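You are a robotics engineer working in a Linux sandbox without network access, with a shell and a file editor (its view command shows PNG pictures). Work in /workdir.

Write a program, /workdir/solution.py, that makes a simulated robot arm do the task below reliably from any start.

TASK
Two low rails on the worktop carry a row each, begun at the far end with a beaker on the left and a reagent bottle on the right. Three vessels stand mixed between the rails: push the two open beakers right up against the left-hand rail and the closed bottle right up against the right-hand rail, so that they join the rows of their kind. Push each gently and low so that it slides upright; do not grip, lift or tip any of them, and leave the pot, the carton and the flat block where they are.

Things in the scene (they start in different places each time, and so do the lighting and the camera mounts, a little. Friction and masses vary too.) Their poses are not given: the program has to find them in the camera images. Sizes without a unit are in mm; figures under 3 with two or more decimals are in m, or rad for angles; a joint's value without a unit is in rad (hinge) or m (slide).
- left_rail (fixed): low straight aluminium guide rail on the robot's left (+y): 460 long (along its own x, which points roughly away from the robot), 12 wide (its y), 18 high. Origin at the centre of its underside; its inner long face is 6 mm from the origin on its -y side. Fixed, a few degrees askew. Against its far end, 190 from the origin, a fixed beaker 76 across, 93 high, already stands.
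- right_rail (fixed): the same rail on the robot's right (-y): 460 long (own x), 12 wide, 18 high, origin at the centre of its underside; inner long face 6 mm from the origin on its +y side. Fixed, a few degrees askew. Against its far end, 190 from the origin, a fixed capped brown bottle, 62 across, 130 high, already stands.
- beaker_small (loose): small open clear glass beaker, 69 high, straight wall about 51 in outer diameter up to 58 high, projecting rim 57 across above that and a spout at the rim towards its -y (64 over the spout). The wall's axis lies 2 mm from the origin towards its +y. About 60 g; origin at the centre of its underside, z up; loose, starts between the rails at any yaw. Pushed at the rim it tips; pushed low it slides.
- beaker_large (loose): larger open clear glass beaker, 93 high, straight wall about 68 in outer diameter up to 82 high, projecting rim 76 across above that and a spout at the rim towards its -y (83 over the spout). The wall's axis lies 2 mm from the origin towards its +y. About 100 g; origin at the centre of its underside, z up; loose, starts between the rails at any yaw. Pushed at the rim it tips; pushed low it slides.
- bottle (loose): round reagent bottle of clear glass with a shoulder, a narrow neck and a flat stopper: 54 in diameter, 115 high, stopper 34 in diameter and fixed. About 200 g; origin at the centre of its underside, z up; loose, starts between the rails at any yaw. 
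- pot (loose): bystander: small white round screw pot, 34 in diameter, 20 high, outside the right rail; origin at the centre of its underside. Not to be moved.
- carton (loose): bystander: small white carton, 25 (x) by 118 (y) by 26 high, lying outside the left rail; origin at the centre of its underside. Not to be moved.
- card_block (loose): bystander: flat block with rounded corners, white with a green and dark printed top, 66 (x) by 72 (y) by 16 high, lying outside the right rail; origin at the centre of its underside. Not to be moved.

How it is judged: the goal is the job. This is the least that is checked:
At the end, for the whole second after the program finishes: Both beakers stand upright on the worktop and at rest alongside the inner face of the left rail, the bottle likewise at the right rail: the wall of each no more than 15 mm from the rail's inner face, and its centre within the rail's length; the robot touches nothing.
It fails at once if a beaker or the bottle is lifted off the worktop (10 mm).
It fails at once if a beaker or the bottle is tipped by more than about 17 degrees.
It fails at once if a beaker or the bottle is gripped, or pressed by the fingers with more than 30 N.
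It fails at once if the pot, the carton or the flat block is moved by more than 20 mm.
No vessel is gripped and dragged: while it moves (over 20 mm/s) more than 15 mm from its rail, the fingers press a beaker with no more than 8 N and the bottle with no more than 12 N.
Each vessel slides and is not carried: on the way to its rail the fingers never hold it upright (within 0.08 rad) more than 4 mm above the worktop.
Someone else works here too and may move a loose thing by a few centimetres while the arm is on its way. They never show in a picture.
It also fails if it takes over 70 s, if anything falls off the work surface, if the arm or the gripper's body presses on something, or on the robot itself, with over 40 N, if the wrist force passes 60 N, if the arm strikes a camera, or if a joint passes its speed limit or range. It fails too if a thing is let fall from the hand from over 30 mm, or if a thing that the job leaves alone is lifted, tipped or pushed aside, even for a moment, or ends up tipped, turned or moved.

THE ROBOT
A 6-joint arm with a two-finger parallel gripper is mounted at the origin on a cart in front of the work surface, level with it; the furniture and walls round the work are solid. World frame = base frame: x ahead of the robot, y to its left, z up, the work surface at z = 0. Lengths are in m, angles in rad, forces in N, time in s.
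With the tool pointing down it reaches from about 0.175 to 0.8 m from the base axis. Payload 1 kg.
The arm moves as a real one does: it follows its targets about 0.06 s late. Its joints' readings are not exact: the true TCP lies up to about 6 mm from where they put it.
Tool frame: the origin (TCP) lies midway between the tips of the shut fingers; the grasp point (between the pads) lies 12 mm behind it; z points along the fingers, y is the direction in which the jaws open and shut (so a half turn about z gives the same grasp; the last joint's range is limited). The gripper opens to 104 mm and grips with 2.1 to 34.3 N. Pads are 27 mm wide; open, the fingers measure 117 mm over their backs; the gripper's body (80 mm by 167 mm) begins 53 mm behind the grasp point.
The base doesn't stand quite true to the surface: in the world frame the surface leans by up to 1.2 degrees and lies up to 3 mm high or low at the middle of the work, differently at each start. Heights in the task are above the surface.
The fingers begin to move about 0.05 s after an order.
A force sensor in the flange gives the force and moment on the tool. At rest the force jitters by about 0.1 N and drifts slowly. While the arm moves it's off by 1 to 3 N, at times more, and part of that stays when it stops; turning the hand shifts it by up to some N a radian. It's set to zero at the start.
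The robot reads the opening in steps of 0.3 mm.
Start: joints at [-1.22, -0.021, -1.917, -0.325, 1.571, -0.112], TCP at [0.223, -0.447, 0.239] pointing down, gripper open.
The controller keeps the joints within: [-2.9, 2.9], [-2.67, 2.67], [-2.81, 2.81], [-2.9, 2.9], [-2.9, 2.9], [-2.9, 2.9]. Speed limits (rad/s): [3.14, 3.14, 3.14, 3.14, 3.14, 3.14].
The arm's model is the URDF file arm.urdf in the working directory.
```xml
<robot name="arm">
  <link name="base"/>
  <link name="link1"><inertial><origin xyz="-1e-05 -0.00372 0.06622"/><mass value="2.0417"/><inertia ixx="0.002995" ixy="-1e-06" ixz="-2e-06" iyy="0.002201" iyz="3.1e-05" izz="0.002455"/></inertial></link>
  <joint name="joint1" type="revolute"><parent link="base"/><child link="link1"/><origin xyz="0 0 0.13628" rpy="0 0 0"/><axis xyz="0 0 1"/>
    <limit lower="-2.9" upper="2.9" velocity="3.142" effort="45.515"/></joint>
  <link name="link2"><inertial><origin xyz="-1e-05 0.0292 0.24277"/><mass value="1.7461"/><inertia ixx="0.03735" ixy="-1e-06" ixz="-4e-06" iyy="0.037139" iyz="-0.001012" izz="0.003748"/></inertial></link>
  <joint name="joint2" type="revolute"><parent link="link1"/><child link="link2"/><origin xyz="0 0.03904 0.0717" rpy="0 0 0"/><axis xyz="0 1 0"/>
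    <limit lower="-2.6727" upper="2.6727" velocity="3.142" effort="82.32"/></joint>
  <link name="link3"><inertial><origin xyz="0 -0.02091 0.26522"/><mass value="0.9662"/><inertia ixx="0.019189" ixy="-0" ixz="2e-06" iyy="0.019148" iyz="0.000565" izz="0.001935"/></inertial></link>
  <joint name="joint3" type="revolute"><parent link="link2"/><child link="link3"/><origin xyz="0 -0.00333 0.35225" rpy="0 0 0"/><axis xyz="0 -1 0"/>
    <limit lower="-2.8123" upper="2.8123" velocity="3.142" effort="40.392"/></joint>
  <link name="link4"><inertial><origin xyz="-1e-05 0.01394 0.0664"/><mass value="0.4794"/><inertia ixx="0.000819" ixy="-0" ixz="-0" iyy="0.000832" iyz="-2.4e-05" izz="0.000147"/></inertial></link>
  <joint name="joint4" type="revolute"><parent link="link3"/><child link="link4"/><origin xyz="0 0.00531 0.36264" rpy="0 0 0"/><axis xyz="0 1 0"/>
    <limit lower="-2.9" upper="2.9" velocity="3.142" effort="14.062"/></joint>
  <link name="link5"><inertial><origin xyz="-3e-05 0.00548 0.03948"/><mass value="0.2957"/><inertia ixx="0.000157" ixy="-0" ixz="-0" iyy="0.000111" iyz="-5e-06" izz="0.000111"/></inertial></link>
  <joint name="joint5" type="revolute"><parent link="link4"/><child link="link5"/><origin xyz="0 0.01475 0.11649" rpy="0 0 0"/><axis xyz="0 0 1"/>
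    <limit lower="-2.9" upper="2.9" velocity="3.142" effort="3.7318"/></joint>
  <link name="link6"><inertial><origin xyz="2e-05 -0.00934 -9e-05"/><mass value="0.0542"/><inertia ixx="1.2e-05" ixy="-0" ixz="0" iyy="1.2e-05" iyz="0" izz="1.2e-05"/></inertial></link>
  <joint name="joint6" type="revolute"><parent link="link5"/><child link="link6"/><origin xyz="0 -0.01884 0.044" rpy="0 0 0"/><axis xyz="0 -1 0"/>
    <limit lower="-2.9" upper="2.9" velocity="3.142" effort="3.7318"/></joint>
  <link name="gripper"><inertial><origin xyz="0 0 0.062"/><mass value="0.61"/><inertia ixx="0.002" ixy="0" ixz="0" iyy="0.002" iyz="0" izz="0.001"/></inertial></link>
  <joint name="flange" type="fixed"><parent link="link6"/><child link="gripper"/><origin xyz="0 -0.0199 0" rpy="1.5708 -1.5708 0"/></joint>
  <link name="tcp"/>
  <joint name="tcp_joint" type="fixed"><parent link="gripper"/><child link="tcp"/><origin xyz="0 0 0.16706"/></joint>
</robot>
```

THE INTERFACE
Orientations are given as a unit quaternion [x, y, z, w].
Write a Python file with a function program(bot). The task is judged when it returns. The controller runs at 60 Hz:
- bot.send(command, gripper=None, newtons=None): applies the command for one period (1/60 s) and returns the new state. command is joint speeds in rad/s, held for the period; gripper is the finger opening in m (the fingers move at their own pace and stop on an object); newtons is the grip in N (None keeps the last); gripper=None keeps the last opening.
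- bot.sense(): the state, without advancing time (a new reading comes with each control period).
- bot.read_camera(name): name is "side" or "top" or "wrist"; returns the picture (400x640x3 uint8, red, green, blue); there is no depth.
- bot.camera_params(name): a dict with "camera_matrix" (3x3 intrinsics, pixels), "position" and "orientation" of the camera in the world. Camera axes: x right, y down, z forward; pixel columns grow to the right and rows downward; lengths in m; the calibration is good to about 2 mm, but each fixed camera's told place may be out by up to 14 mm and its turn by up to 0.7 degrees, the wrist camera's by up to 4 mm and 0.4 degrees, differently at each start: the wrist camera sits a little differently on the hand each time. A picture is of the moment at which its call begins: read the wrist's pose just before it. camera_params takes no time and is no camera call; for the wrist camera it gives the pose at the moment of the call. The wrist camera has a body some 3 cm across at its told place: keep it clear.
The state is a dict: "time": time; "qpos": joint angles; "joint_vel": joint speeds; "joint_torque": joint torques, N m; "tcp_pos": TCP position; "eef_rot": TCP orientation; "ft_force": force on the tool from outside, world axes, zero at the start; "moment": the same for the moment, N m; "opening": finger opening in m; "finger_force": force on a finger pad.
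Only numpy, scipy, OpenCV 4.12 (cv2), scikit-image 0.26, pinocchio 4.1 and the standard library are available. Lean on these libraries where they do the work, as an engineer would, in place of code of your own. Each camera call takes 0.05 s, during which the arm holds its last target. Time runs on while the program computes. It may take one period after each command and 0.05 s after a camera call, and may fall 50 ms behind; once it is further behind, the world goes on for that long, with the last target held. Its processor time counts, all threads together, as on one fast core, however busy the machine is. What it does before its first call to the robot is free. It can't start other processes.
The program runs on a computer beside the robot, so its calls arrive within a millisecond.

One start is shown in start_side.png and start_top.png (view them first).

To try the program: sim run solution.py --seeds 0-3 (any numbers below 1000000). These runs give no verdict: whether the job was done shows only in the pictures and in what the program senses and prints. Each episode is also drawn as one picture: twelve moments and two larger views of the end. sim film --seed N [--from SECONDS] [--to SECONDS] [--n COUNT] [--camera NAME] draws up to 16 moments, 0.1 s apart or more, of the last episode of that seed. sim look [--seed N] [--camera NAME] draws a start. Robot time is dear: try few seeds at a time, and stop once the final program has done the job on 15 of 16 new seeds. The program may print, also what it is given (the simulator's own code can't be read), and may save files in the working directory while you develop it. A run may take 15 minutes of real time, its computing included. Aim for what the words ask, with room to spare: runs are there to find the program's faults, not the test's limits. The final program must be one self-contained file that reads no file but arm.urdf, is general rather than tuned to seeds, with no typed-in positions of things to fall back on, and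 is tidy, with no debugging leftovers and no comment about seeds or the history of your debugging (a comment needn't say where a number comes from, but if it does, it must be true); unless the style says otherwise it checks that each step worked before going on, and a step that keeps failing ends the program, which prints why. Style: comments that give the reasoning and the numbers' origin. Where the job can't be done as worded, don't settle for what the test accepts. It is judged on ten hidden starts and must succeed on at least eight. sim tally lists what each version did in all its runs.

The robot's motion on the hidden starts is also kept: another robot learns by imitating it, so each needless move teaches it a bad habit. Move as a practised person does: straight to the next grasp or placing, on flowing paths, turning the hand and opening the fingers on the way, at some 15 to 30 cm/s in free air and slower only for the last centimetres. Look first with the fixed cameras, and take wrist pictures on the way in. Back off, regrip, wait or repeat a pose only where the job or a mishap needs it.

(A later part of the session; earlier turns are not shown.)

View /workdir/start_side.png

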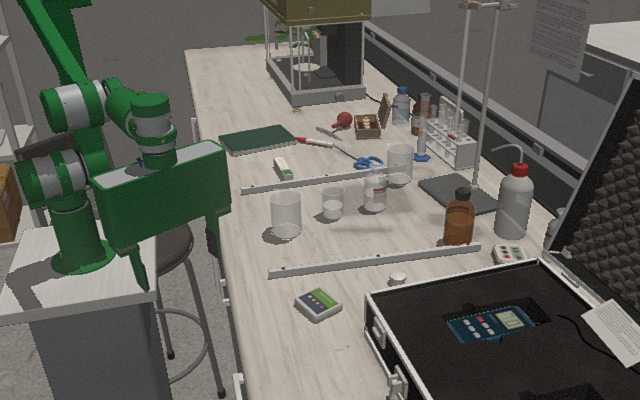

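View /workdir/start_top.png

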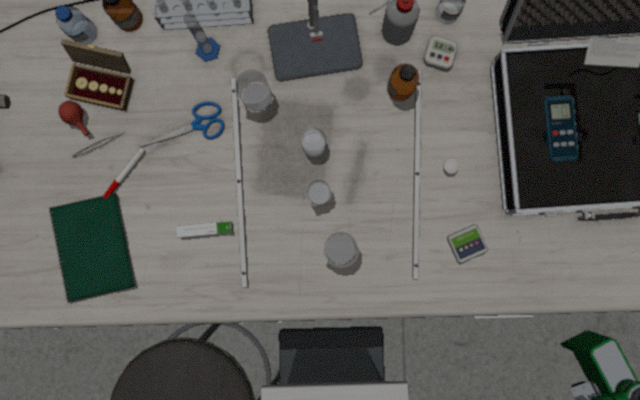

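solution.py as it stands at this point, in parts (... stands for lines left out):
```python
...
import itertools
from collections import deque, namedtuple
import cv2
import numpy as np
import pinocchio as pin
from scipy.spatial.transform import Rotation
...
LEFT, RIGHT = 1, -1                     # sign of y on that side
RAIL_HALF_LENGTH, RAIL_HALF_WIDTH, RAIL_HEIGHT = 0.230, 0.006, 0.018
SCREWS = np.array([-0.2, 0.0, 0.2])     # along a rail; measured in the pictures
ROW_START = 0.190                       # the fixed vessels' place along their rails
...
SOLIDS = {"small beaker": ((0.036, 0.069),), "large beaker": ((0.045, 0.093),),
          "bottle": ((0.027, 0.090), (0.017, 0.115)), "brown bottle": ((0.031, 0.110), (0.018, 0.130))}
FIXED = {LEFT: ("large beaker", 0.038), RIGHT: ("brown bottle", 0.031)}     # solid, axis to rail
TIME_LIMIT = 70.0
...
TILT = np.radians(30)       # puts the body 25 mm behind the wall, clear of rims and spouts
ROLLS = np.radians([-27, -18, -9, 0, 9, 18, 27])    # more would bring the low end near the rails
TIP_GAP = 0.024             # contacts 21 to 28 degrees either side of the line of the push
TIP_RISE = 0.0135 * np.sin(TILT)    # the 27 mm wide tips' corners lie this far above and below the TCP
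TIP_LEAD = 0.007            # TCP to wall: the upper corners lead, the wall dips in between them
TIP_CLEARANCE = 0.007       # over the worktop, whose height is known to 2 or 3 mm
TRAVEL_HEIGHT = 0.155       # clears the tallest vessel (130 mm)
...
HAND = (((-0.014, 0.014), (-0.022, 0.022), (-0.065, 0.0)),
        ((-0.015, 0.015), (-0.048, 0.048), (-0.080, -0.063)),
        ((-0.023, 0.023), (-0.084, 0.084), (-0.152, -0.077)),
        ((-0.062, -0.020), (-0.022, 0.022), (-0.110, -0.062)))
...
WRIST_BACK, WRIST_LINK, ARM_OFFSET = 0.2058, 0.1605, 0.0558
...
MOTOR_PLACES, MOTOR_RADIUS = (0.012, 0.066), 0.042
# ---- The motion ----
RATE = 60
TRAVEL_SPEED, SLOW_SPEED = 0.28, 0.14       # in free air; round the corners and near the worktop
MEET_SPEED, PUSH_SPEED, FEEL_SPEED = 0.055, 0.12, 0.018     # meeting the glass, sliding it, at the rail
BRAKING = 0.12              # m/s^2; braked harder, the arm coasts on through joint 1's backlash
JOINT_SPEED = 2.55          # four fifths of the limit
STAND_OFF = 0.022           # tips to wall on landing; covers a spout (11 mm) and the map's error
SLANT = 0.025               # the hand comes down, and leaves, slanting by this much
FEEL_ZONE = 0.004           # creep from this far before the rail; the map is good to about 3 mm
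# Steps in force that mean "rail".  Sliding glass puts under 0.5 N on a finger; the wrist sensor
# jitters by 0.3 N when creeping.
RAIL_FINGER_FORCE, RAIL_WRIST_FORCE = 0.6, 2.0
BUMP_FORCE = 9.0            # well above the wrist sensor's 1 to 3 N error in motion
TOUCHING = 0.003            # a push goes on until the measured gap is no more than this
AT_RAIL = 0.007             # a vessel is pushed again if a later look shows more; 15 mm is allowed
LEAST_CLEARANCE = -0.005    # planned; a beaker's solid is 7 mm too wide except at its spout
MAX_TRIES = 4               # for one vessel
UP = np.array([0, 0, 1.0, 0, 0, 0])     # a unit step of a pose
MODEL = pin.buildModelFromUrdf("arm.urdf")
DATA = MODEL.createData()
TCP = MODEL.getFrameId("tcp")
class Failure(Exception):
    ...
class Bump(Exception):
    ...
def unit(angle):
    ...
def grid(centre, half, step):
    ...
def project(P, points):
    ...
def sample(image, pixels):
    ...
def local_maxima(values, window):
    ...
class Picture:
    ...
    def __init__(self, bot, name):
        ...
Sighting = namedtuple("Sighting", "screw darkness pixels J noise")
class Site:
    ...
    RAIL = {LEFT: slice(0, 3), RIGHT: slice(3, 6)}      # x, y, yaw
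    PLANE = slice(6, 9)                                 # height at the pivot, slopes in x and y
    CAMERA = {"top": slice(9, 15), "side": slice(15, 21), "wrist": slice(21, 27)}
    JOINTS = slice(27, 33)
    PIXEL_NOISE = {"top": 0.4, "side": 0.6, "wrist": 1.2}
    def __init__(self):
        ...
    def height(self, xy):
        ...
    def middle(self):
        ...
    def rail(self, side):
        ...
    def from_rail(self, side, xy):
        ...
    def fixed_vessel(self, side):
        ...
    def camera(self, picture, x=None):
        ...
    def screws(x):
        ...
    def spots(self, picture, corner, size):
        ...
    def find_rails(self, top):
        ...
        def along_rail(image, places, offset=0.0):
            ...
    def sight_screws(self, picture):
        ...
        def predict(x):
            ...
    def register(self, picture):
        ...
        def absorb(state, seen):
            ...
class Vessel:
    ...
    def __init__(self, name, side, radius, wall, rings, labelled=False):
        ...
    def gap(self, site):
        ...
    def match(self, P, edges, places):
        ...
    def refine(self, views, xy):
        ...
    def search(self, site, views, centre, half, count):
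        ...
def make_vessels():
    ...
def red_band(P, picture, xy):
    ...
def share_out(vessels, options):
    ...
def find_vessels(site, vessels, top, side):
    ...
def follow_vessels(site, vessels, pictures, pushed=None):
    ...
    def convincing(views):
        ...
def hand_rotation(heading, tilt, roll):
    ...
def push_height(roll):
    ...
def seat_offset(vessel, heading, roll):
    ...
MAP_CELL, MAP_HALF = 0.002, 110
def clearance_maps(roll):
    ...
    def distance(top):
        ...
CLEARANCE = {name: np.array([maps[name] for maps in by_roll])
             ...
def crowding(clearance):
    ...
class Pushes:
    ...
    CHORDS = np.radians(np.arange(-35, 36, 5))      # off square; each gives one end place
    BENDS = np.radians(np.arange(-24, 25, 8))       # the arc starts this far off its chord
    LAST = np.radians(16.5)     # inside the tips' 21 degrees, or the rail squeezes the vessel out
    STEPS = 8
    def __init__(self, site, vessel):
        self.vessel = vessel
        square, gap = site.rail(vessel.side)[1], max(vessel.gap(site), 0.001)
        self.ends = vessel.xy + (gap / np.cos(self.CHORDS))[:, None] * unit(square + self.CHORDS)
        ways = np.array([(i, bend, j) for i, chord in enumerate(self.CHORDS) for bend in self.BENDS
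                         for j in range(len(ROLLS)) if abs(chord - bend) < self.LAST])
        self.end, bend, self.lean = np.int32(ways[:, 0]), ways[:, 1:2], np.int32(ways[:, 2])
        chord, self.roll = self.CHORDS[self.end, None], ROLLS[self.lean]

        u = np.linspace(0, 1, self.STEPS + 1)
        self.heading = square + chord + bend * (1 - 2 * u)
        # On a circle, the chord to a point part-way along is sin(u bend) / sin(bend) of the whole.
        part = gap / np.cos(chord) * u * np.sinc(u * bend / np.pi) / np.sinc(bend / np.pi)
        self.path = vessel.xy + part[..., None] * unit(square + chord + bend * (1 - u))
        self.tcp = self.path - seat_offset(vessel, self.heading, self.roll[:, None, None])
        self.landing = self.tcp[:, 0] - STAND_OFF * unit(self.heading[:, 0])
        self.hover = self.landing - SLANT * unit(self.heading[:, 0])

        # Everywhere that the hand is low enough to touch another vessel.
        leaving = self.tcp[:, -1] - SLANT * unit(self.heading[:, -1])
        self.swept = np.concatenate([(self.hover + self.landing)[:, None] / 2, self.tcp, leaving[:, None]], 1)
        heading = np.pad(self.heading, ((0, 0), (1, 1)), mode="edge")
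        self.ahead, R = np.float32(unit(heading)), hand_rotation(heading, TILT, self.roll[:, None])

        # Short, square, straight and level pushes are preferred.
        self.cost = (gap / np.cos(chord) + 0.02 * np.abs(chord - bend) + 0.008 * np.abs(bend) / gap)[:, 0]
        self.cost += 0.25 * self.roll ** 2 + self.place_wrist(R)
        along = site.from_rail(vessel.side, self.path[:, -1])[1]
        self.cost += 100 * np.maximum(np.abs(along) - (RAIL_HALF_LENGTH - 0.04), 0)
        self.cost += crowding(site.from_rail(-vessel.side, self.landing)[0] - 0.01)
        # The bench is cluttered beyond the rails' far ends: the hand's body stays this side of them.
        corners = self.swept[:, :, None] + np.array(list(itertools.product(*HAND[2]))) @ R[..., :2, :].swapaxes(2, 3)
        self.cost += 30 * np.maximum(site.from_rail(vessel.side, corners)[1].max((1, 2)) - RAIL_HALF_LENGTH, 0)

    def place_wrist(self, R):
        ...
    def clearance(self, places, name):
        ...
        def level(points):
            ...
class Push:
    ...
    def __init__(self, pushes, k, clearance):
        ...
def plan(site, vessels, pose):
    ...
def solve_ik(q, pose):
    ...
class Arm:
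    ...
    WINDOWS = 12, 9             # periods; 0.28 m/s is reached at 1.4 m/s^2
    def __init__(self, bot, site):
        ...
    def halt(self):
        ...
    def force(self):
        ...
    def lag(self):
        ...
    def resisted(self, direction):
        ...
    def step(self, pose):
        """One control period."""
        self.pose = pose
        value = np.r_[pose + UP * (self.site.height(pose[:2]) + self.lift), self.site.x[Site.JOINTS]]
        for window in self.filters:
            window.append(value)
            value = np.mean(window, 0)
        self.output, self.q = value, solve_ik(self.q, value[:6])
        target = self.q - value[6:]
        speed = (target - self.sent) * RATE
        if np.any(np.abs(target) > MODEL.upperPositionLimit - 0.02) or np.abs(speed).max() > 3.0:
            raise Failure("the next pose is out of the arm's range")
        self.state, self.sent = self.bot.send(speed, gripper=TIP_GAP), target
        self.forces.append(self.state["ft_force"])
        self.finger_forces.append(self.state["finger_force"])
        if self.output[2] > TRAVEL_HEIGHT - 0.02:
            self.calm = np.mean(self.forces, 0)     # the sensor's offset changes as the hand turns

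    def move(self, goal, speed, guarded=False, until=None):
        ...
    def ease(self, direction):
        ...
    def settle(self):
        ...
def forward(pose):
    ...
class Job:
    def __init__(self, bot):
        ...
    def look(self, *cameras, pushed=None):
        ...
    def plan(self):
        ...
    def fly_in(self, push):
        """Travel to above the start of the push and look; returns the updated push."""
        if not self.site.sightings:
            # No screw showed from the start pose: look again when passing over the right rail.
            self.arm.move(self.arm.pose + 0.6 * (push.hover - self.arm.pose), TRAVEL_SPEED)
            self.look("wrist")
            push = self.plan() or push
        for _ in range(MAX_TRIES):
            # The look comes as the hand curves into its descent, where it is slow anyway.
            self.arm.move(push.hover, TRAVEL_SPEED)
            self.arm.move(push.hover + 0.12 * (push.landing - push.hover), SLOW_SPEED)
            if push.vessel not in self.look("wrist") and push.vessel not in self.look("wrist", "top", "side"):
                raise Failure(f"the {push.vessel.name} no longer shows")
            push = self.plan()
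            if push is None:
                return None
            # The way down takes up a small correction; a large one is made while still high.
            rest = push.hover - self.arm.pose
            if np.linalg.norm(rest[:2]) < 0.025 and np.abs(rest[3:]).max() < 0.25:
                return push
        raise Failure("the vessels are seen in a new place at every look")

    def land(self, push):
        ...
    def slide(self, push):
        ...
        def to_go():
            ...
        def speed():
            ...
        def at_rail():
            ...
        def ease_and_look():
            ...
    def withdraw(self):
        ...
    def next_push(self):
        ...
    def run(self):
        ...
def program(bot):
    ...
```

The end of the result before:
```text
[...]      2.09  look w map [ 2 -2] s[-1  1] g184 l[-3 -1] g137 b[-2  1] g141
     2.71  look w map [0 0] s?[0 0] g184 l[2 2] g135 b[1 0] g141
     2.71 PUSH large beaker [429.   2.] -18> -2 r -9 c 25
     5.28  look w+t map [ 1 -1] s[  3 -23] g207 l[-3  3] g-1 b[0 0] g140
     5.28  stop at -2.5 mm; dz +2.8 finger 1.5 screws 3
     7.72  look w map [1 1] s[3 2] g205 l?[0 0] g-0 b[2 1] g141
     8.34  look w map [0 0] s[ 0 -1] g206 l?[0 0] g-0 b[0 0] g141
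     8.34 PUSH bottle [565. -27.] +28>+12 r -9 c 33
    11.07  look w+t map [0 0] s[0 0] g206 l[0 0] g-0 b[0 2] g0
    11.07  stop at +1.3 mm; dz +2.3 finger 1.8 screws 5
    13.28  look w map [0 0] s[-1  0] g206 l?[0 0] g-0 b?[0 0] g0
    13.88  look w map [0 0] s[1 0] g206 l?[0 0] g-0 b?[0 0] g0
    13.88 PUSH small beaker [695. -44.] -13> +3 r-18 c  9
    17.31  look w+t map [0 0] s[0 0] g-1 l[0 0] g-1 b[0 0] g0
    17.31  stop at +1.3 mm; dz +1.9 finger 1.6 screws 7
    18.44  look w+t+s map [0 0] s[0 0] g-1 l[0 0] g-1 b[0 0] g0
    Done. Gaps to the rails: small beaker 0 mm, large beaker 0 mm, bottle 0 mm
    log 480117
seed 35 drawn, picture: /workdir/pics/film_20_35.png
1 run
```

```bash
cd /workdir; python - <<'E'
s=open('solution.py').read()
def rep(a,b):
    global s
    assert a in s,a
    s=s.replace(a,b)
rep('''        if not self.site.sightings:
            # No screw showed from the start pose: look again when passing over the right rail.
''','''        if len(self.site.sightings) < 3:
            # One screw, as seen from the start pose, leaves the map up to 10 mm out and says little
            # about heights.  The camera sees more of them as it passes over the right rail.
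''')
rep('''        self.output, self.q = value, solve_ik(self.q, value[:6])
        target = self.q - value[6:]
''','''        q = solve_ik(self.q, value[:6])
        target = q - value[6:]
''')
rep('''        self.state, self.sent = self.bot.send(speed, gripper=TIP_GAP), target
''','''        self.output, self.q, self.sent = value, q, target
        self.state = self.bot.send(speed, gripper=TIP_GAP)
''')
rep("SLANT = 0.025 ","SLANT = 0.030 ")
rep('''        leaving = self.tcp[:, -1] - SLANT * unit(self.heading[:, -1])
        self.swept = np.concatenate([(self.hover + self.landing)[:, None] / 2, self.tcp, leaving[:, None]], 1)
''','''        coming = self.landing + (self.hover - self.landing) / 3
        leaving = self.tcp[:, -1] - SLANT * unit(self.heading[:, -1])
        self.swept = np.concatenate([coming[:, None], self.tcp, leaving[:, None]], 1)
''')
open('solution.py','w').write(s)
E
sim film --seed 16 --from 2.9 --to 6.6 --n 12 --camera wrist; sim film --seed 15 --from 12.6 --to 16.6 --n 9 --camera side; cat solution.py; awk 'length>110' solution.py
```

```text
picture: /workdir/pics/part_1_16.png
picture: /workdir/pics/part_2_15.png
"""Slide two beakers to the left rail and a bottle to the right rail.

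Seeing.  Each rail carries three dark screws.  They give the rails' poses and, through a Kalman
filter, tie the three cameras, the joint readings and the leaning worktop together (Site).  The
glass is too faint to segment, so each vessel is found by sliding its projected outline over
the edge directions of the pictures (Vessel, find_vessels, follow_vessels).

Pushing.  The hand leans back so that its body stays behind the vessel while the fingertips
touch it low down.  The tips are parted by less than half a vessel's width: they cannot close
round it, but two points of contact keep a cylinder centred where one would let it roll off.
The hand is wider than the gaps between the vessels, so the order of the pushes, the arc of each
and a sideways roll that lifts one end of the hand over a neighbour are planned together (plan).
A push ends when the wrist feels the rail, and a wrist picture then confirms that the vessel
stands against it.

Units are m, rad, N and s.  Heights are above the worktop.
"""
import itertools
from collections import deque, namedtuple

import cv2
import numpy as np
import pinocchio as pin
from scipy.spatial.transform import Rotation

cv2.setNumThreads(1)        # processor time is counted over all threads

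# ---- The scene (from the task text unless noted) ----
LEFT, RIGHT = 1, -1                     # sign of y on that side
RAIL_HALF_LENGTH, RAIL_HALF_WIDTH, RAIL_HEIGHT = 0.230, 0.006, 0.018
SCREWS = np.array([-0.2, 0.0, 0.2])     # along a rail; measured in the pictures
ROW_START = 0.190                       # the fixed vessels' place along their rails
# What must not be touched, as stacked cylinders (radius, top).  A beaker's radius reaches its
# spout, which may point any way; the bottles' shoulders were measured in the pictures.
SOLIDS = {"small beaker": ((0.036, 0.069),), "large beaker": ((0.045, 0.093),),
          "bottle": ((0.027, 0.090), (0.017, 0.115)), "brown bottle": ((0.031, 0.110), (0.018, 0.130))}
FIXED = {LEFT: ("large beaker", 0.038), RIGHT: ("brown bottle", 0.031)}     # solid, axis to rail
TIME_LIMIT = 70.0

# ---- The hand ----
TILT = np.radians(30)       # puts the body 25 mm behind the wall, clear of rims and spouts
ROLLS = np.radians([-27, -18, -9, 0, 9, 18, 27])    # more would bring the low end near the rails
TIP_GAP = 0.024             # contacts 21 to 28 degrees either side of the line of the push
TIP_RISE = 0.0135 * np.sin(TILT)    # the 27 mm wide tips' corners lie this far above and below the TCP
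TIP_LEAD = 0.007            # TCP to wall: the upper corners lead, the wall dips in between them
TIP_CLEARANCE = 0.007       # over the worktop, whose height is known to 2 or 3 mm
TRAVEL_HEIGHT = 0.155       # clears the tallest vessel (130 mm)
# Boxes (x, y, z ranges in the tool frame): fingers, their slides, body, and a block under the
# body.  From the task text and pictures of the hand; the body was also checked by touch.
HAND = (((-0.014, 0.014), (-0.022, 0.022), (-0.065, 0.0)),
        ((-0.015, 0.015), (-0.048, 0.048), (-0.080, -0.063)),
        ((-0.023, 0.023), (-0.084, 0.084), (-0.152, -0.077)),
        ((-0.062, -0.020), (-0.022, 0.022), (-0.110, -0.062)))
# From arm.urdf: TCP to the wrist's centre, from there to joint 4, and the arm's sideways offset.
WRIST_BACK, WRIST_LINK, ARM_OFFSET = 0.2058, 0.1605, 0.0558
# Joint 4's motor, as seen from the top camera: two balls this far to the right of that link.
MOTOR_PLACES, MOTOR_RADIUS = (0.012, 0.066), 0.042

# ---- The motion ----
RATE = 60
TRAVEL_SPEED, SLOW_SPEED = 0.28, 0.14       # in free air; round the corners and near the worktop
MEET_SPEED, PUSH_SPEED, FEEL_SPEED = 0.055, 0.12, 0.018     # meeting the glass, sliding it, at the rail
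BRAKING = 0.12              # m/s^2; braked harder, the arm coasts on through joint 1's backlash
JOINT_SPEED = 2.55          # four fifths of the limit
STAND_OFF = 0.022           # tips to wall on landing; covers a spout (11 mm) and the map's error
SLANT = 0.030               # the hand comes down, and leaves, slanting by this much
FEEL_ZONE = 0.004           # creep from this far before the rail; the map is good to about 3 mm
# Steps in force that mean "rail".  Sliding glass puts under 0.5 N on a finger; the wrist sensor
# jitters by 0.3 N when creeping.
RAIL_FINGER_FORCE, RAIL_WRIST_FORCE = 0.6, 2.0
BUMP_FORCE = 9.0            # well above the wrist sensor's 1 to 3 N error in motion
TOUCHING = 0.003            # a push goes on until the measured gap is no more than this
AT_RAIL = 0.007             # a vessel is pushed again if a later look shows more; 15 mm is allowed
LEAST_CLEARANCE = -0.005    # planned; a beaker's solid is 7 mm too wide except at its spout
MAX_TRIES = 4               # for one vessel

UP = np.array([0, 0, 1.0, 0, 0, 0])     # a unit step of a pose

MODEL = pin.buildModelFromUrdf("arm.urdf")
DATA = MODEL.createData()
TCP = MODEL.getFrameId("tcp")


class Failure(Exception):
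    """The job cannot go on."""


class Bump(Exception):
    """The hand met something that it should not have."""


def unit(angle):
    return np.stack([np.cos(angle), np.sin(angle)], -1)


def grid(centre, half, step):
    axes = [np.arange(-h, h + step / 2, step) for h in np.broadcast_to(half, 2)]
    return centre + np.stack(np.meshgrid(*axes, indexing="ij"), -1)


def project(P, points):
    h = points @ P[:, :3].T + P[:, 3]
    return h[..., :2] / np.maximum(h[..., 2:], 1e-3)


def sample(image, pixels):
    """Interpolate an image at (..., n, 2) pixel positions; zero outside it."""
    flat = np.float32(pixels).reshape(-1, pixels.shape[-2], 2)
    return cv2.remap(image, flat, None, cv2.INTER_LINEAR).reshape(pixels.shape[:-1] + image.shape[2:])


def local_maxima(values, window):
    return values == cv2.dilate(values, np.ones((window, window), np.uint8))


# ======================================== Seeing ========================================

class Picture:
    """One camera picture, with the maps that the detectors need."""

    def __init__(self, bot, name):
        params, state = bot.camera_params(name), bot.sense()
        image = bot.read_camera(name)
        self.name, self.time, self.K = name, state["time"], params["camera_matrix"]
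        self.pose = pin.XYZQUATToSE3(np.r_[params["position"], params["orientation"]])
        self.jacobian = np.zeros((6, 6))        # how errors in the joint readings move the camera
        if name == "wrist":
            self.jacobian = (self.pose.toActionMatrixInverse()
                             @ pin.computeFrameJacobian(MODEL, DATA, state["qpos"], TCP, pin.WORLD))

        r, g, b = cv2.split(cv2.GaussianBlur(np.float32(image), (0, 0), 0.7))
        robot = np.uint8(g > 1.35 * np.maximum(r, b) + 3)       # the arm is green
        free = cv2.dilate(robot, np.ones((7, 7), np.uint8)) == 0
        grey = (r + g + b) / 3
        self.grey, self.red = grey * free, (r - g) / (r + g + 20)
        # Edge direction as a doubled angle: glass may be lighter or darker than what is behind
        # it.  The strength saturates at 2 grey levels a pixel, a few times the noise, so that a
        # hard shadow counts no more than a faint wall.
        gx = cv2.Sobel(grey, cv2.CV_32F, 1, 0, scale=1 / 8)
        gy = cv2.Sobel(grey, cv2.CV_32F, 0, 1, scale=1 / 8)
        gain = free / (gx * gx + gy * gy + np.float32(2.0 ** 2))
        edges = cv2.merge([(gx * gx - gy * gy) * gain, 2 * gx * gy * gain])
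        self.sharp = cv2.GaussianBlur(edges, (0, 0), 0.7)
        self.broad = cv2.GaussianBlur(edges, (0, 0), 1.8 if name == "wrist" else 0.9)


Sighting = namedtuple("Sighting", "screw darkness pixels J noise")


class Site:
    """Kalman estimate of the rails, the worktop's plane and the errors of cameras and joints."""

    RAIL = {LEFT: slice(0, 3), RIGHT: slice(3, 6)}      # x, y, yaw
    PLANE = slice(6, 9)                                 # height at the pivot, slopes in x and y
    CAMERA = {"top": slice(9, 15), "side": slice(15, 21), "wrist": slice(21, 27)}
    JOINTS = slice(27, 33)
    PIXEL_NOISE = {"top": 0.4, "side": 0.6, "wrist": 1.2}

    def __init__(self):
        self.x = np.zeros(33)
        # The rails start unknown.  The other spreads are about half the task text's bounds;
        # 3 mrad a joint gives its 6 mm or so at the TCP.
        self.cov = np.diag(np.square([0.05, 0.05, 0.1] * 2 + [0.002, 0.01, 0.01]
                                     + ([0.008] * 3 + [0.006] * 3) * 2
                                     + [0.002] * 3 + [0.004] * 3 + [0.003] * 6))
        self.pivot = np.zeros(2)                        # the middle of the work
        # Wrist sightings stay open to revision: x is always `settled` plus the best set of them.
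        self.settled, self.sightings = self.x, []

    def height(self, xy):
        z, *slope = self.x[self.PLANE]
        return z + (xy - self.pivot) @ slope

    def middle(self):
        return (self.x[0:2] + self.x[3:5]) / 2

    def rail(self, side):
        """Middle of the rail's inner face, and the direction of a square push towards it."""
        x, y, yaw = self.x[self.RAIL[side]]
        square = yaw + side * np.pi / 2
        return np.array([x, y]) - RAIL_HALF_WIDTH * unit(square), square

    def from_rail(self, side, xy):
        """Distance from the rail's inner face, and place along the rail."""
        face, square = self.rail(side)
        return (face - xy) @ unit(square), (xy - face) @ unit(square - side * np.pi / 2)

    def fixed_vessel(self, side):
        face, square = self.rail(side)
        return face + ROW_START * unit(square - side * np.pi / 2) - FIXED[side][1] * unit(square)

    def camera(self, picture, x=None):
        """Matrix that projects (x, y, height above the worktop) into the picture."""
        x = self.x if x is None else x
        z, a, b = x[self.PLANE]
        worktop = np.array([[1, 0, -a, 0], [0, 1, -b, 0], [a, b, 1, z - self.pivot @ (a, b)],
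                            [0, 0, 0, 1]])
        error = x[self.CAMERA[picture.name]] + picture.jacobian @ x[self.JOINTS]
        return picture.K @ ((picture.pose * pin.exp6(error)).inverse().homogeneous @ worktop)[:3]

    @staticmethod
    def screws(x):
        rails = x[:6].reshape(2, 3)
        xy = rails[:, None, :2] + SCREWS[:, None] * unit(rails[:, 2])[:, None]
        return np.c_[xy.reshape(6, 2), np.full(6, RAIL_HEIGHT)]

    def spots(self, picture, corner, size):
        """Redraw the picture as a plan at rail height (1 mm cells, indexed [x, y]) and mark the
        dark spots in it.  Returns the spots, the plan and the plan-to-picture homography."""
        H = self.camera(picture) @ np.array([[0, 0.001, corner[0]], [0.001, 0, corner[1]],
                                             [0, 0, RAIL_HEIGHT], [0, 0, 1]])
        plan = cv2.warpPerspective(picture.grey, H, size[::-1],
                                   flags=cv2.INTER_LINEAR | cv2.WARP_INVERSE_MAP)
        seen = cv2.erode(np.uint8(plan > 0), np.ones((13, 9), np.uint8))
        plan = cv2.GaussianBlur(np.log(plan + 10), (0, 0), 1.2)     # log: the same in shadow
        # A screw head (7 mm) is a dip along the rail, which the rail's own shadow is not.
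        # A dip that goes on to either side is a line and no screw.
        dip = np.maximum(np.minimum(np.roll(plan, 7, 0), np.roll(plan, -7, 0)) - plan, 0)
        beside = np.maximum(np.roll(dip, 11, 1), np.roll(dip, -11, 1))
        spots = np.maximum(dip - beside, 0) * seen
        if picture.name == "wrist":     # sharp enough to ask for lighter metal all round
            ring = cv2.circle(np.zeros((11, 11), np.uint8), (5, 5), 5, 1)
            spots *= cv2.dilate(cv2.erode(plan, ring) - plan, np.ones((7, 7))) > 0.1
        return spots, plan, H

    def find_rails(self, top):
        """Try each dark spot in reach as a rail's middle screw: it needs a screw to either side
        and a long edge beside them."""
        corner = np.array([0.15, -0.40])
        spots, plan, _ = self.spots(top, corner, (800, 800))
        peaks = np.argwhere((spots > 0.05) & local_maxima(spots, 9))
        if not len(peaks):
            raise Failure("the top camera shows no rail screws")
        spots = np.minimum(cv2.dilate(spots, np.ones((5, 3))) / 0.2, 1)
        edges = np.abs(cv2.Sobel(plan, cv2.CV_32F, 1, 0, scale=1 / 8))
        edges = cv2.dilate(np.minimum(edges / 0.02, 1), np.ones((1, 3)))
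        yaws = np.radians(np.arange(-10, 10.1, 0.25))       # "a few degrees askew"

        def along_rail(image, places, offset=0.0):
            mm = 1000 * (places[:, None] * unit(yaws)[:, None] + offset * unit(yaws + np.pi / 2)[:, None])
            return sample(image, (peaks[:, None, None] + mm)[..., ::-1])

        length = np.linspace(-RAIL_HALF_LENGTH, RAIL_HALF_LENGTH, 24)
        score = along_rail(spots, SCREWS).sum(-1) + 2 * sum(
            along_rail(edges, length, s * RAIL_HALF_WIDTH).mean(-1) for s in (1, -1))
        places = corner + 0.001 * peaks
        for side in (LEFT, RIGHT):
            own = score * (side * places[:, 1:] > 0)
            i, j = np.unravel_index(own.argmax(), own.shape)
            if own[i, j] < 4:                               # a rail scores 5 to 7
                raise Failure("the top camera shows no rail on one side")
            self.x[self.RAIL[side]] = *places[i], yaws[j]
        self.pivot = self.middle()

    def sight_screws(self, picture):
        """Dark spots near where the screws should be, each as a linear measurement of the state's
        departure from `settled`."""
        def predict(x):
            return project(self.camera(picture, x), self.screws(x))

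        expected = predict(self.x)
        J = np.stack([predict(self.x + d) - expected for d in 1e-6 * np.eye(len(self.x))], -1) / 1e-6
        for k, screw in enumerate(self.screws(self.x)):
            if np.any(np.abs(expected[k] - (320, 200)) > (380, 260)):       # well out of the picture
                continue
            spots, _, H = self.spots(picture, screw[:2] - 0.06, (121, 121))
            spots = cv2.GaussianBlur(spots, (0, 0), 1)
            for i, j in np.argwhere(((spots > 0.12) & local_maxima(spots, 11))[10:-10, 10:-10]) + 10:
                m = cv2.moments(np.maximum(spots[i - 4:i + 5, j - 4:j + 5] - spots[i, j] / 2, 0))
                h = H @ [j - 4 + m["m10"] / m["m00"], i - 4 + m["m01"] / m["m00"], 1]
                pixels = h[:2] / h[2] - expected[k] + J[k] @ (self.x - self.settled)
                yield Sighting((picture.time, k), min(spots[i, j], 0.6), pixels, J[k],
                               self.PIXEL_NOISE[picture.name])

    def register(self, picture):
        """Update the estimate from the screws in a picture; returns how many screws it rests on.

        Some spots are not screws, so the darkest set that agrees with one state (to 4 sigma) is
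        kept.  Each new spot gets a turn at going first, which lets it oust an earlier mistake."""
< truncated lines 282-592 >
...e end places, so every order and every
    combination of end places can be tried."""
    todo = [Pushes(site, v) for v in vessels if v.gap(site) > AT_RAIL]
    if not todo:
        return None
    standing = [(site.fixed_vessel(side), FIXED[side][0]) for side in (LEFT, RIGHT)]
    standing += [(v.xy, v.name) for v in vessels if v.gap(site) <= AT_RAIL]
    room = {a: np.min([a.clearance(xy[None], name)[:, 0] for xy, name in standing], 0) for a in todo}
    # Column 0: the other vessel at its start; then at each of its end places.
    past = {(a, b): a.clearance(np.vstack([b.vessel.xy, b.ends]), b.vessel.name)
            for a, b in itertools.permutations(todo, 2)}

    best = np.inf, None
    for order in itertools.permutations(todo):
        # Swinging the hand round between left and right pushes is worth 0.15 m.
        total = 0.15 * sum(a.vessel.side != b.vessel.side for a, b in zip(order, order[1:]))
        for n in reversed(range(len(order))):
            a = order[n]
            least = np.min([room[a]] + [past[a, b][:, 0] for b in order[n + 1:]], 0)
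            for b in order[:n]:         # adds an axis for each earlier vessel's end place
                least = np.minimum(least[..., None, :], past[a, b][:, 1:].T)
            later = total[..., a.end] if np.ndim(total) else total
            cost = a.cost + crowding(least) + later
            if n:
                total = cost.min(-1)
        # Getting to the first push, where a radian of turning takes as long as 0.15 m of travel.
        # Once the hand is in place for one way, it takes a good reason to change to another.
        turn = np.hypot(a.heading[:, 0] - pose[3], a.roll - pose[5])
        away = np.hypot(np.linalg.norm(np.array([a.hover, a.landing]) - pose[:2], axis=-1).min(0), 0.15 * turn)
        cost += 0.5 * away + 2 * np.minimum(away, 0.05)
        k = cost.argmin()
        if cost[k] < best[0]:
            best = cost[k], Push(a, k, least[k])
    return best[1]


# ======================================== Moving ========================================

def solve_ik(q, pose):
    """Joint angles near q for (x, y, z, heading, tilt, roll)."""
    goal = hand_rotation(*pose[3:])
    for _ in range(3):
        J = pin.computeFrameJacobian(MODEL, DATA, q, TCP, pin.LOCAL_WORLD_ALIGNED)
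        at = DATA.oMf[TCP]
        q = q + np.linalg.solve(J, np.r_[pose[:3] - at.translation, pin.log3(goal @ at.rotation.T)])
    return q


class Arm:
    """Moves a set point (x, y, height, heading, tilt, roll) along straight lines.  Two running means
    lie between it and the joints: they round the corners and ramp the speed, so that one line
    flows into the next and the goal can change on the way."""

    WINDOWS = 12, 9             # periods; 0.28 m/s is reached at 1.4 m/s^2

    def __init__(self, bot, site):
        self.bot, self.site = bot, site
        self.state = bot.sense()
        self.sent = self.state["qpos"].copy()
        self.forces = deque([self.state["ft_force"]] * 24, 24)
        self.finger_forces = deque([0.0] * 24, 24)
        self.calm = self.force()
        self.lift = 0.0         # added to all heights if the worktop proves higher than it looked
        pin.framesForwardKinematics(MODEL, DATA, self.sent)
        heading, roll, pitch = Rotation.from_matrix(DATA.oMf[TCP].rotation * [1, -1, -1]).as_euler("ZXY")
        self.q = self.sent
        # The pose in the world, then the estimated errors of the joint readings.
        self.output = np.r_[DATA.oMf[TCP].translation, heading, -pitch, roll, np.zeros(6)]
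        self.halt()

    def halt(self):
        """Drop the rest of the motion: the set point becomes the pose last sent."""
        self.filters = [deque([self.output] * n, n) for n in self.WINDOWS]
        self.pose = self.output[:6] - UP * (self.site.height(self.output[:2]) + self.lift)
        self.q_ahead = self.q

    def force(self):
        return (self.forces[-1] + self.forces[-2]) / 2

    def lag(self):
        """How far the TCP trails its target (x, y): up to 8 mm, from delay and backlash."""
        pin.framesForwardKinematics(MODEL, DATA, self.sent)
        return (DATA.oMf[TCP].translation - self.state["tcp_pos"])[:2]

    def resisted(self, direction):
        """Has the force against the motion just stepped up?  It is compared with that of a moment
        ago, because the sensor's offset wanders and every vessel drags differently."""
        wrist, finger = list(self.forces), list(self.finger_forces)
        return (min(finger[-2:]) - np.median(finger[:-6]) > RAIL_FINGER_FORCE
                or (np.median(wrist[:-6], 0) - self.force())[:2] @ direction > RAIL_WRIST_FORCE)

    def step(self, pose):
        """One control period."""
        self.pose = pose
        value = np.r_[pose + UP * (self.site.height(pose[:2]) + self.lift), self.site.x[Site.JOINTS]]
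        for window in self.filters:
            window.append(value)
            value = np.mean(window, 0)
        q = solve_ik(self.q, value[:6])
        target = q - value[6:]
        speed = (target - self.sent) * RATE
        if np.any(np.abs(target) > MODEL.upperPositionLimit - 0.02) or np.abs(speed).max() > 3.0:
            raise Failure("the next pose is out of the arm's range")
        self.output, self.q, self.sent = value, q, target
        self.state = self.bot.send(speed, gripper=TIP_GAP)
        self.forces.append(self.state["ft_force"])
        self.finger_forces.append(self.state["finger_force"])
        if self.output[2] > TRAVEL_HEIGHT - 0.02:
            self.calm = np.mean(self.forces, 0)     # the sensor's offset changes as the hand turns

    def move(self, goal, speed, guarded=False, until=None):
        """Take the set point to the goal, at a speed that is a number or a function to ask each
        period.  Returns True if until() ended the move early."""
        while np.any(goal != self.pose):
            rest = goal - self.pose
            # The share of the rest that one period may cover, for the TCP and for each joint.
            share = min(1, (speed() if callable(speed) else speed) / RATE / max(np.linalg.norm(rest[:3]), 1e-9),
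                        JOINT_SPEED / RATE / max(np.abs(rest[3:]).max(), 1e-9))
            turn = np.abs(solve_ik(self.q_ahead, self.pose + share * rest) - self.q_ahead).max()
            share *= min(1, JOINT_SPEED / RATE / max(turn, 1e-9))
            pose = goal if share == 1 else self.pose + share * rest
            self.q_ahead = solve_ik(self.q_ahead, pose)
            self.step(pose)
            if guarded and np.linalg.norm(self.force() - self.calm) > BUMP_FORCE:
                self.halt()
                raise Bump
            if until and until():
                self.halt()
                return True
        return False

    def ease(self, direction):
        """Take the target back 2 mm at once, past the running means: the arm follows late and
        would otherwise go on pressing."""
        for _ in range(3):
            self.output = self.output - np.r_[direction * 0.002 / 3, np.zeros(10)]
            self.halt()
            self.step(self.pose)

    def settle(self):
        for _ in range(sum(self.WINDOWS)):
            self.step(self.pose)


def forward(pose):
    """A unit step of a pose along its heading."""
    return np.r_[unit(pose[3]), 0, 0, 0, 0]


# ======================================== The job ========================================

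class Job:
    def __init__(self, bot):
        self.bot, self.site, self.vessels = bot, Site(), make_vessels()
        top, side = Picture(bot, "top"), Picture(bot, "side")
        self.site.find_rails(top)
        if self.site.register(top) < 4 or self.site.register(side) < 2:
            raise Failure("too few rail screws show to line up the fixed cameras")
        find_vessels(self.site, self.vessels, top, side)
        # The fixed cameras' map may be 3 cm out; a screw in the wrist picture ties it to the arm.
        self.look("wrist")
        self.arm = Arm(bot, self.site)

    def look(self, *cameras, pushed=None):
        pictures = [Picture(self.bot, name) for name in cameras]
        return follow_vessels(self.site, self.vessels, pictures, pushed)

    def plan(self):
        return plan(self.site, self.vessels, self.arm.pose)

    def fly_in(self, push):
        """Travel to above the start of the push and look; returns the updated push."""
        if len(self.site.sightings) < 3:
            # One screw, as seen from the start pose, leaves the map up to 10 mm out and says little
            # about heights.  The camera sees more of them as it passes over the right rail.
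            self.arm.move(self.arm.pose + 0.6 * (push.hover - self.arm.pose), TRAVEL_SPEED)
            self.look("wrist")
            push = self.plan() or push
        for _ in range(MAX_TRIES):
            # The look comes as the hand curves into its descent, where it is slow anyway.
            self.arm.move(push.hover, TRAVEL_SPEED)
            self.arm.move(push.hover + 0.12 * (push.landing - push.hover), SLOW_SPEED)
            if push.vessel not in self.look("wrist") and push.vessel not in self.look("wrist", "top", "side"):
                raise Failure(f"the {push.vessel.name} no longer shows")
            push = self.plan()
            if push is None:
                return None
            # The way down takes up a small correction; a large one is made while still high.
            rest = push.hover - self.arm.pose
            if np.linalg.norm(rest[:2]) < 0.025 and np.abs(rest[3:]).max() < 0.25:
                return push
        raise Failure("the vessels are seen in a new place at every look")

    def land(self, push):
        """Come down behind the vessel and take the last look.  Returns the updated push, or None
        if the hand is no longer in the right place for it."""
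        vessel, landing = push.vessel, push.landing
        if push.clearance < LEAST_CLEARANCE:
            raise Failure(f"there is no room for the hand to push the {vessel.name}")
        self.arm.move(landing + 0.2 * (push.hover - landing), TRAVEL_SPEED, guarded=True)
        self.arm.move(landing, SLOW_SPEED, guarded=True)
        self.look("wrist")
        push = self.plan()
        if push is None or push.vessel is not vessel or push.clearance < LEAST_CLEARANCE:
            return None
        way = push.poses[0] - landing
        ahead, aside = way @ forward(landing), abs(way[:2] @ unit(landing[3] + np.pi / 2))
        return push if aside < ahead and np.abs(way[3:]).max() < 0.4 else None

    def slide(self, push):
        """Push the vessel along its arc until it stands against the rail."""
        arm, vessel, first, last = self.arm, push.vessel, push.poses[0], push.poses[-1]
        ahead = forward(last)

        def to_go():
            return (last - arm.pose) @ ahead + arm.lag() @ ahead[:2]

        def speed():
            # Slow until the tips have met the glass, then brisk, then braking towards the rail.
            met = (arm.pose - first) @ forward(first) > 0.012
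            braking = np.sqrt(FEEL_SPEED ** 2 + 2 * BRAKING * max(to_go() - FEEL_ZONE, 0))
            return min(PUSH_SPEED if met else MEET_SPEED, braking)

        def at_rail():
            return to_go() < 2 * FEEL_ZONE and arm.resisted(ahead[:2])

        def ease_and_look():
            tips = arm.output[:2] - arm.lag()
            if (tips - first[:2]) @ unit(first[3]) > 0:         # it has been carried along
                vessel.xy = tips + seat_offset(vessel, arm.output[3], arm.output[5])
            arm.ease(unit(arm.pose[3]))
            return self.look("wrist", "top", pushed=vessel)

        try:
            for pose in push.poses + [last + 0.016 * ahead]:    # allows for lag and the map's error
                if arm.move(pose, speed, guarded=True, until=at_rail):
                    break
            # A snag can feel like the rail: if the picture still shows a small gap, close it.
            if vessel in ease_and_look() and TOUCHING < vessel.gap(self.site) < 0.02:
                arm.move(arm.pose + (vessel.gap(self.site) + 2 * FEEL_ZONE) * ahead, FEEL_SPEED,
                         guarded=True, until=lambda: arm.resisted(ahead[:2]))
                ease_and_look()
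        except Bump:
            ease_and_look()
            raise

    def withdraw(self):
        """Back out from under the rim, then rise."""
        back = -forward(self.arm.pose)
        self.arm.move(self.arm.pose + 0.006 * UP + 0.018 * back, SLOW_SPEED)
        self.arm.move(self.arm.pose + SLANT * back + (TRAVEL_HEIGHT - self.arm.pose[2]) * UP, TRAVEL_SPEED)

    def next_push(self):
        """The next push; if there seems to be none, a last look with all cameras must agree."""
        push = self.plan()
        if push is None:
            self.arm.settle()
            seen = self.look("wrist", "top", "side")
            for vessel in self.vessels:
                if vessel not in seen:
                    print(f"The {vessel.name} does not show in the last look; going by where it was left.")
            push = self.plan()
        return push

    def run(self):
        while (push := self.next_push()) is not None:
            if self.arm.state["time"] > TIME_LIMIT - 10:        # a push takes about 6 s
                raise Failure("time has run out")
            push = self.fly_in(push)
            if push is None:
                continue
            vessel = push.vessel
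            vessel.tries += 1
            if vessel.tries > MAX_TRIES:
                raise Failure(f"the {vessel.name} is not at its rail after {MAX_TRIES} tries")
            try:
                push = self.land(push)
                if push is None:
                    print(f"The {vessel.name} is not where the hand came down; trying again.")
                else:
                    self.slide(push)
            except Bump:
                print(f"The hand met something while going for the {vessel.name}; trying again.")
                if (self.arm.force() - self.arm.calm)[2] > BUMP_FORCE / 2:      # the worktop
                    self.arm.lift += 0.004
            self.withdraw()


def program(bot):
    job = None
    try:
        job = Job(bot)
        job.run()
        print("Done. Gaps to the rails: " + ", ".join(
            f"{v.name} {max(1000 * v.gap(job.site), 0):.0f} mm" for v in job.vessels))
    except Failure as reason:
        print(f"Stopped: {reason}.")
        if job:
            job.arm.halt()
            job.arm.settle()
        corners = self.swept[:, :, None] + np.array(list(itertools.product(*HAND[2]))) @ R[..., :2, :].swapaxes(2, 3)
        self.cost += 30 * np.maximum(site.from_rail(vessel.side, corners)[1].max((1, 2)) - RAIL_HALF_LENGTH, 0)
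        away = np.hypot(np.linalg.norm(np.array([a.hover, a.landing]) - pose[:2], axis=-1).min(0), 0.15 * turn)
            share = min(1, (speed() if callable(speed) else speed) / RATE / max(np.linalg.norm(rest[:3]), 1e-9),
```

View /workdir/pics/part_1_16.png

View /workdir/pics/part_2_15.png

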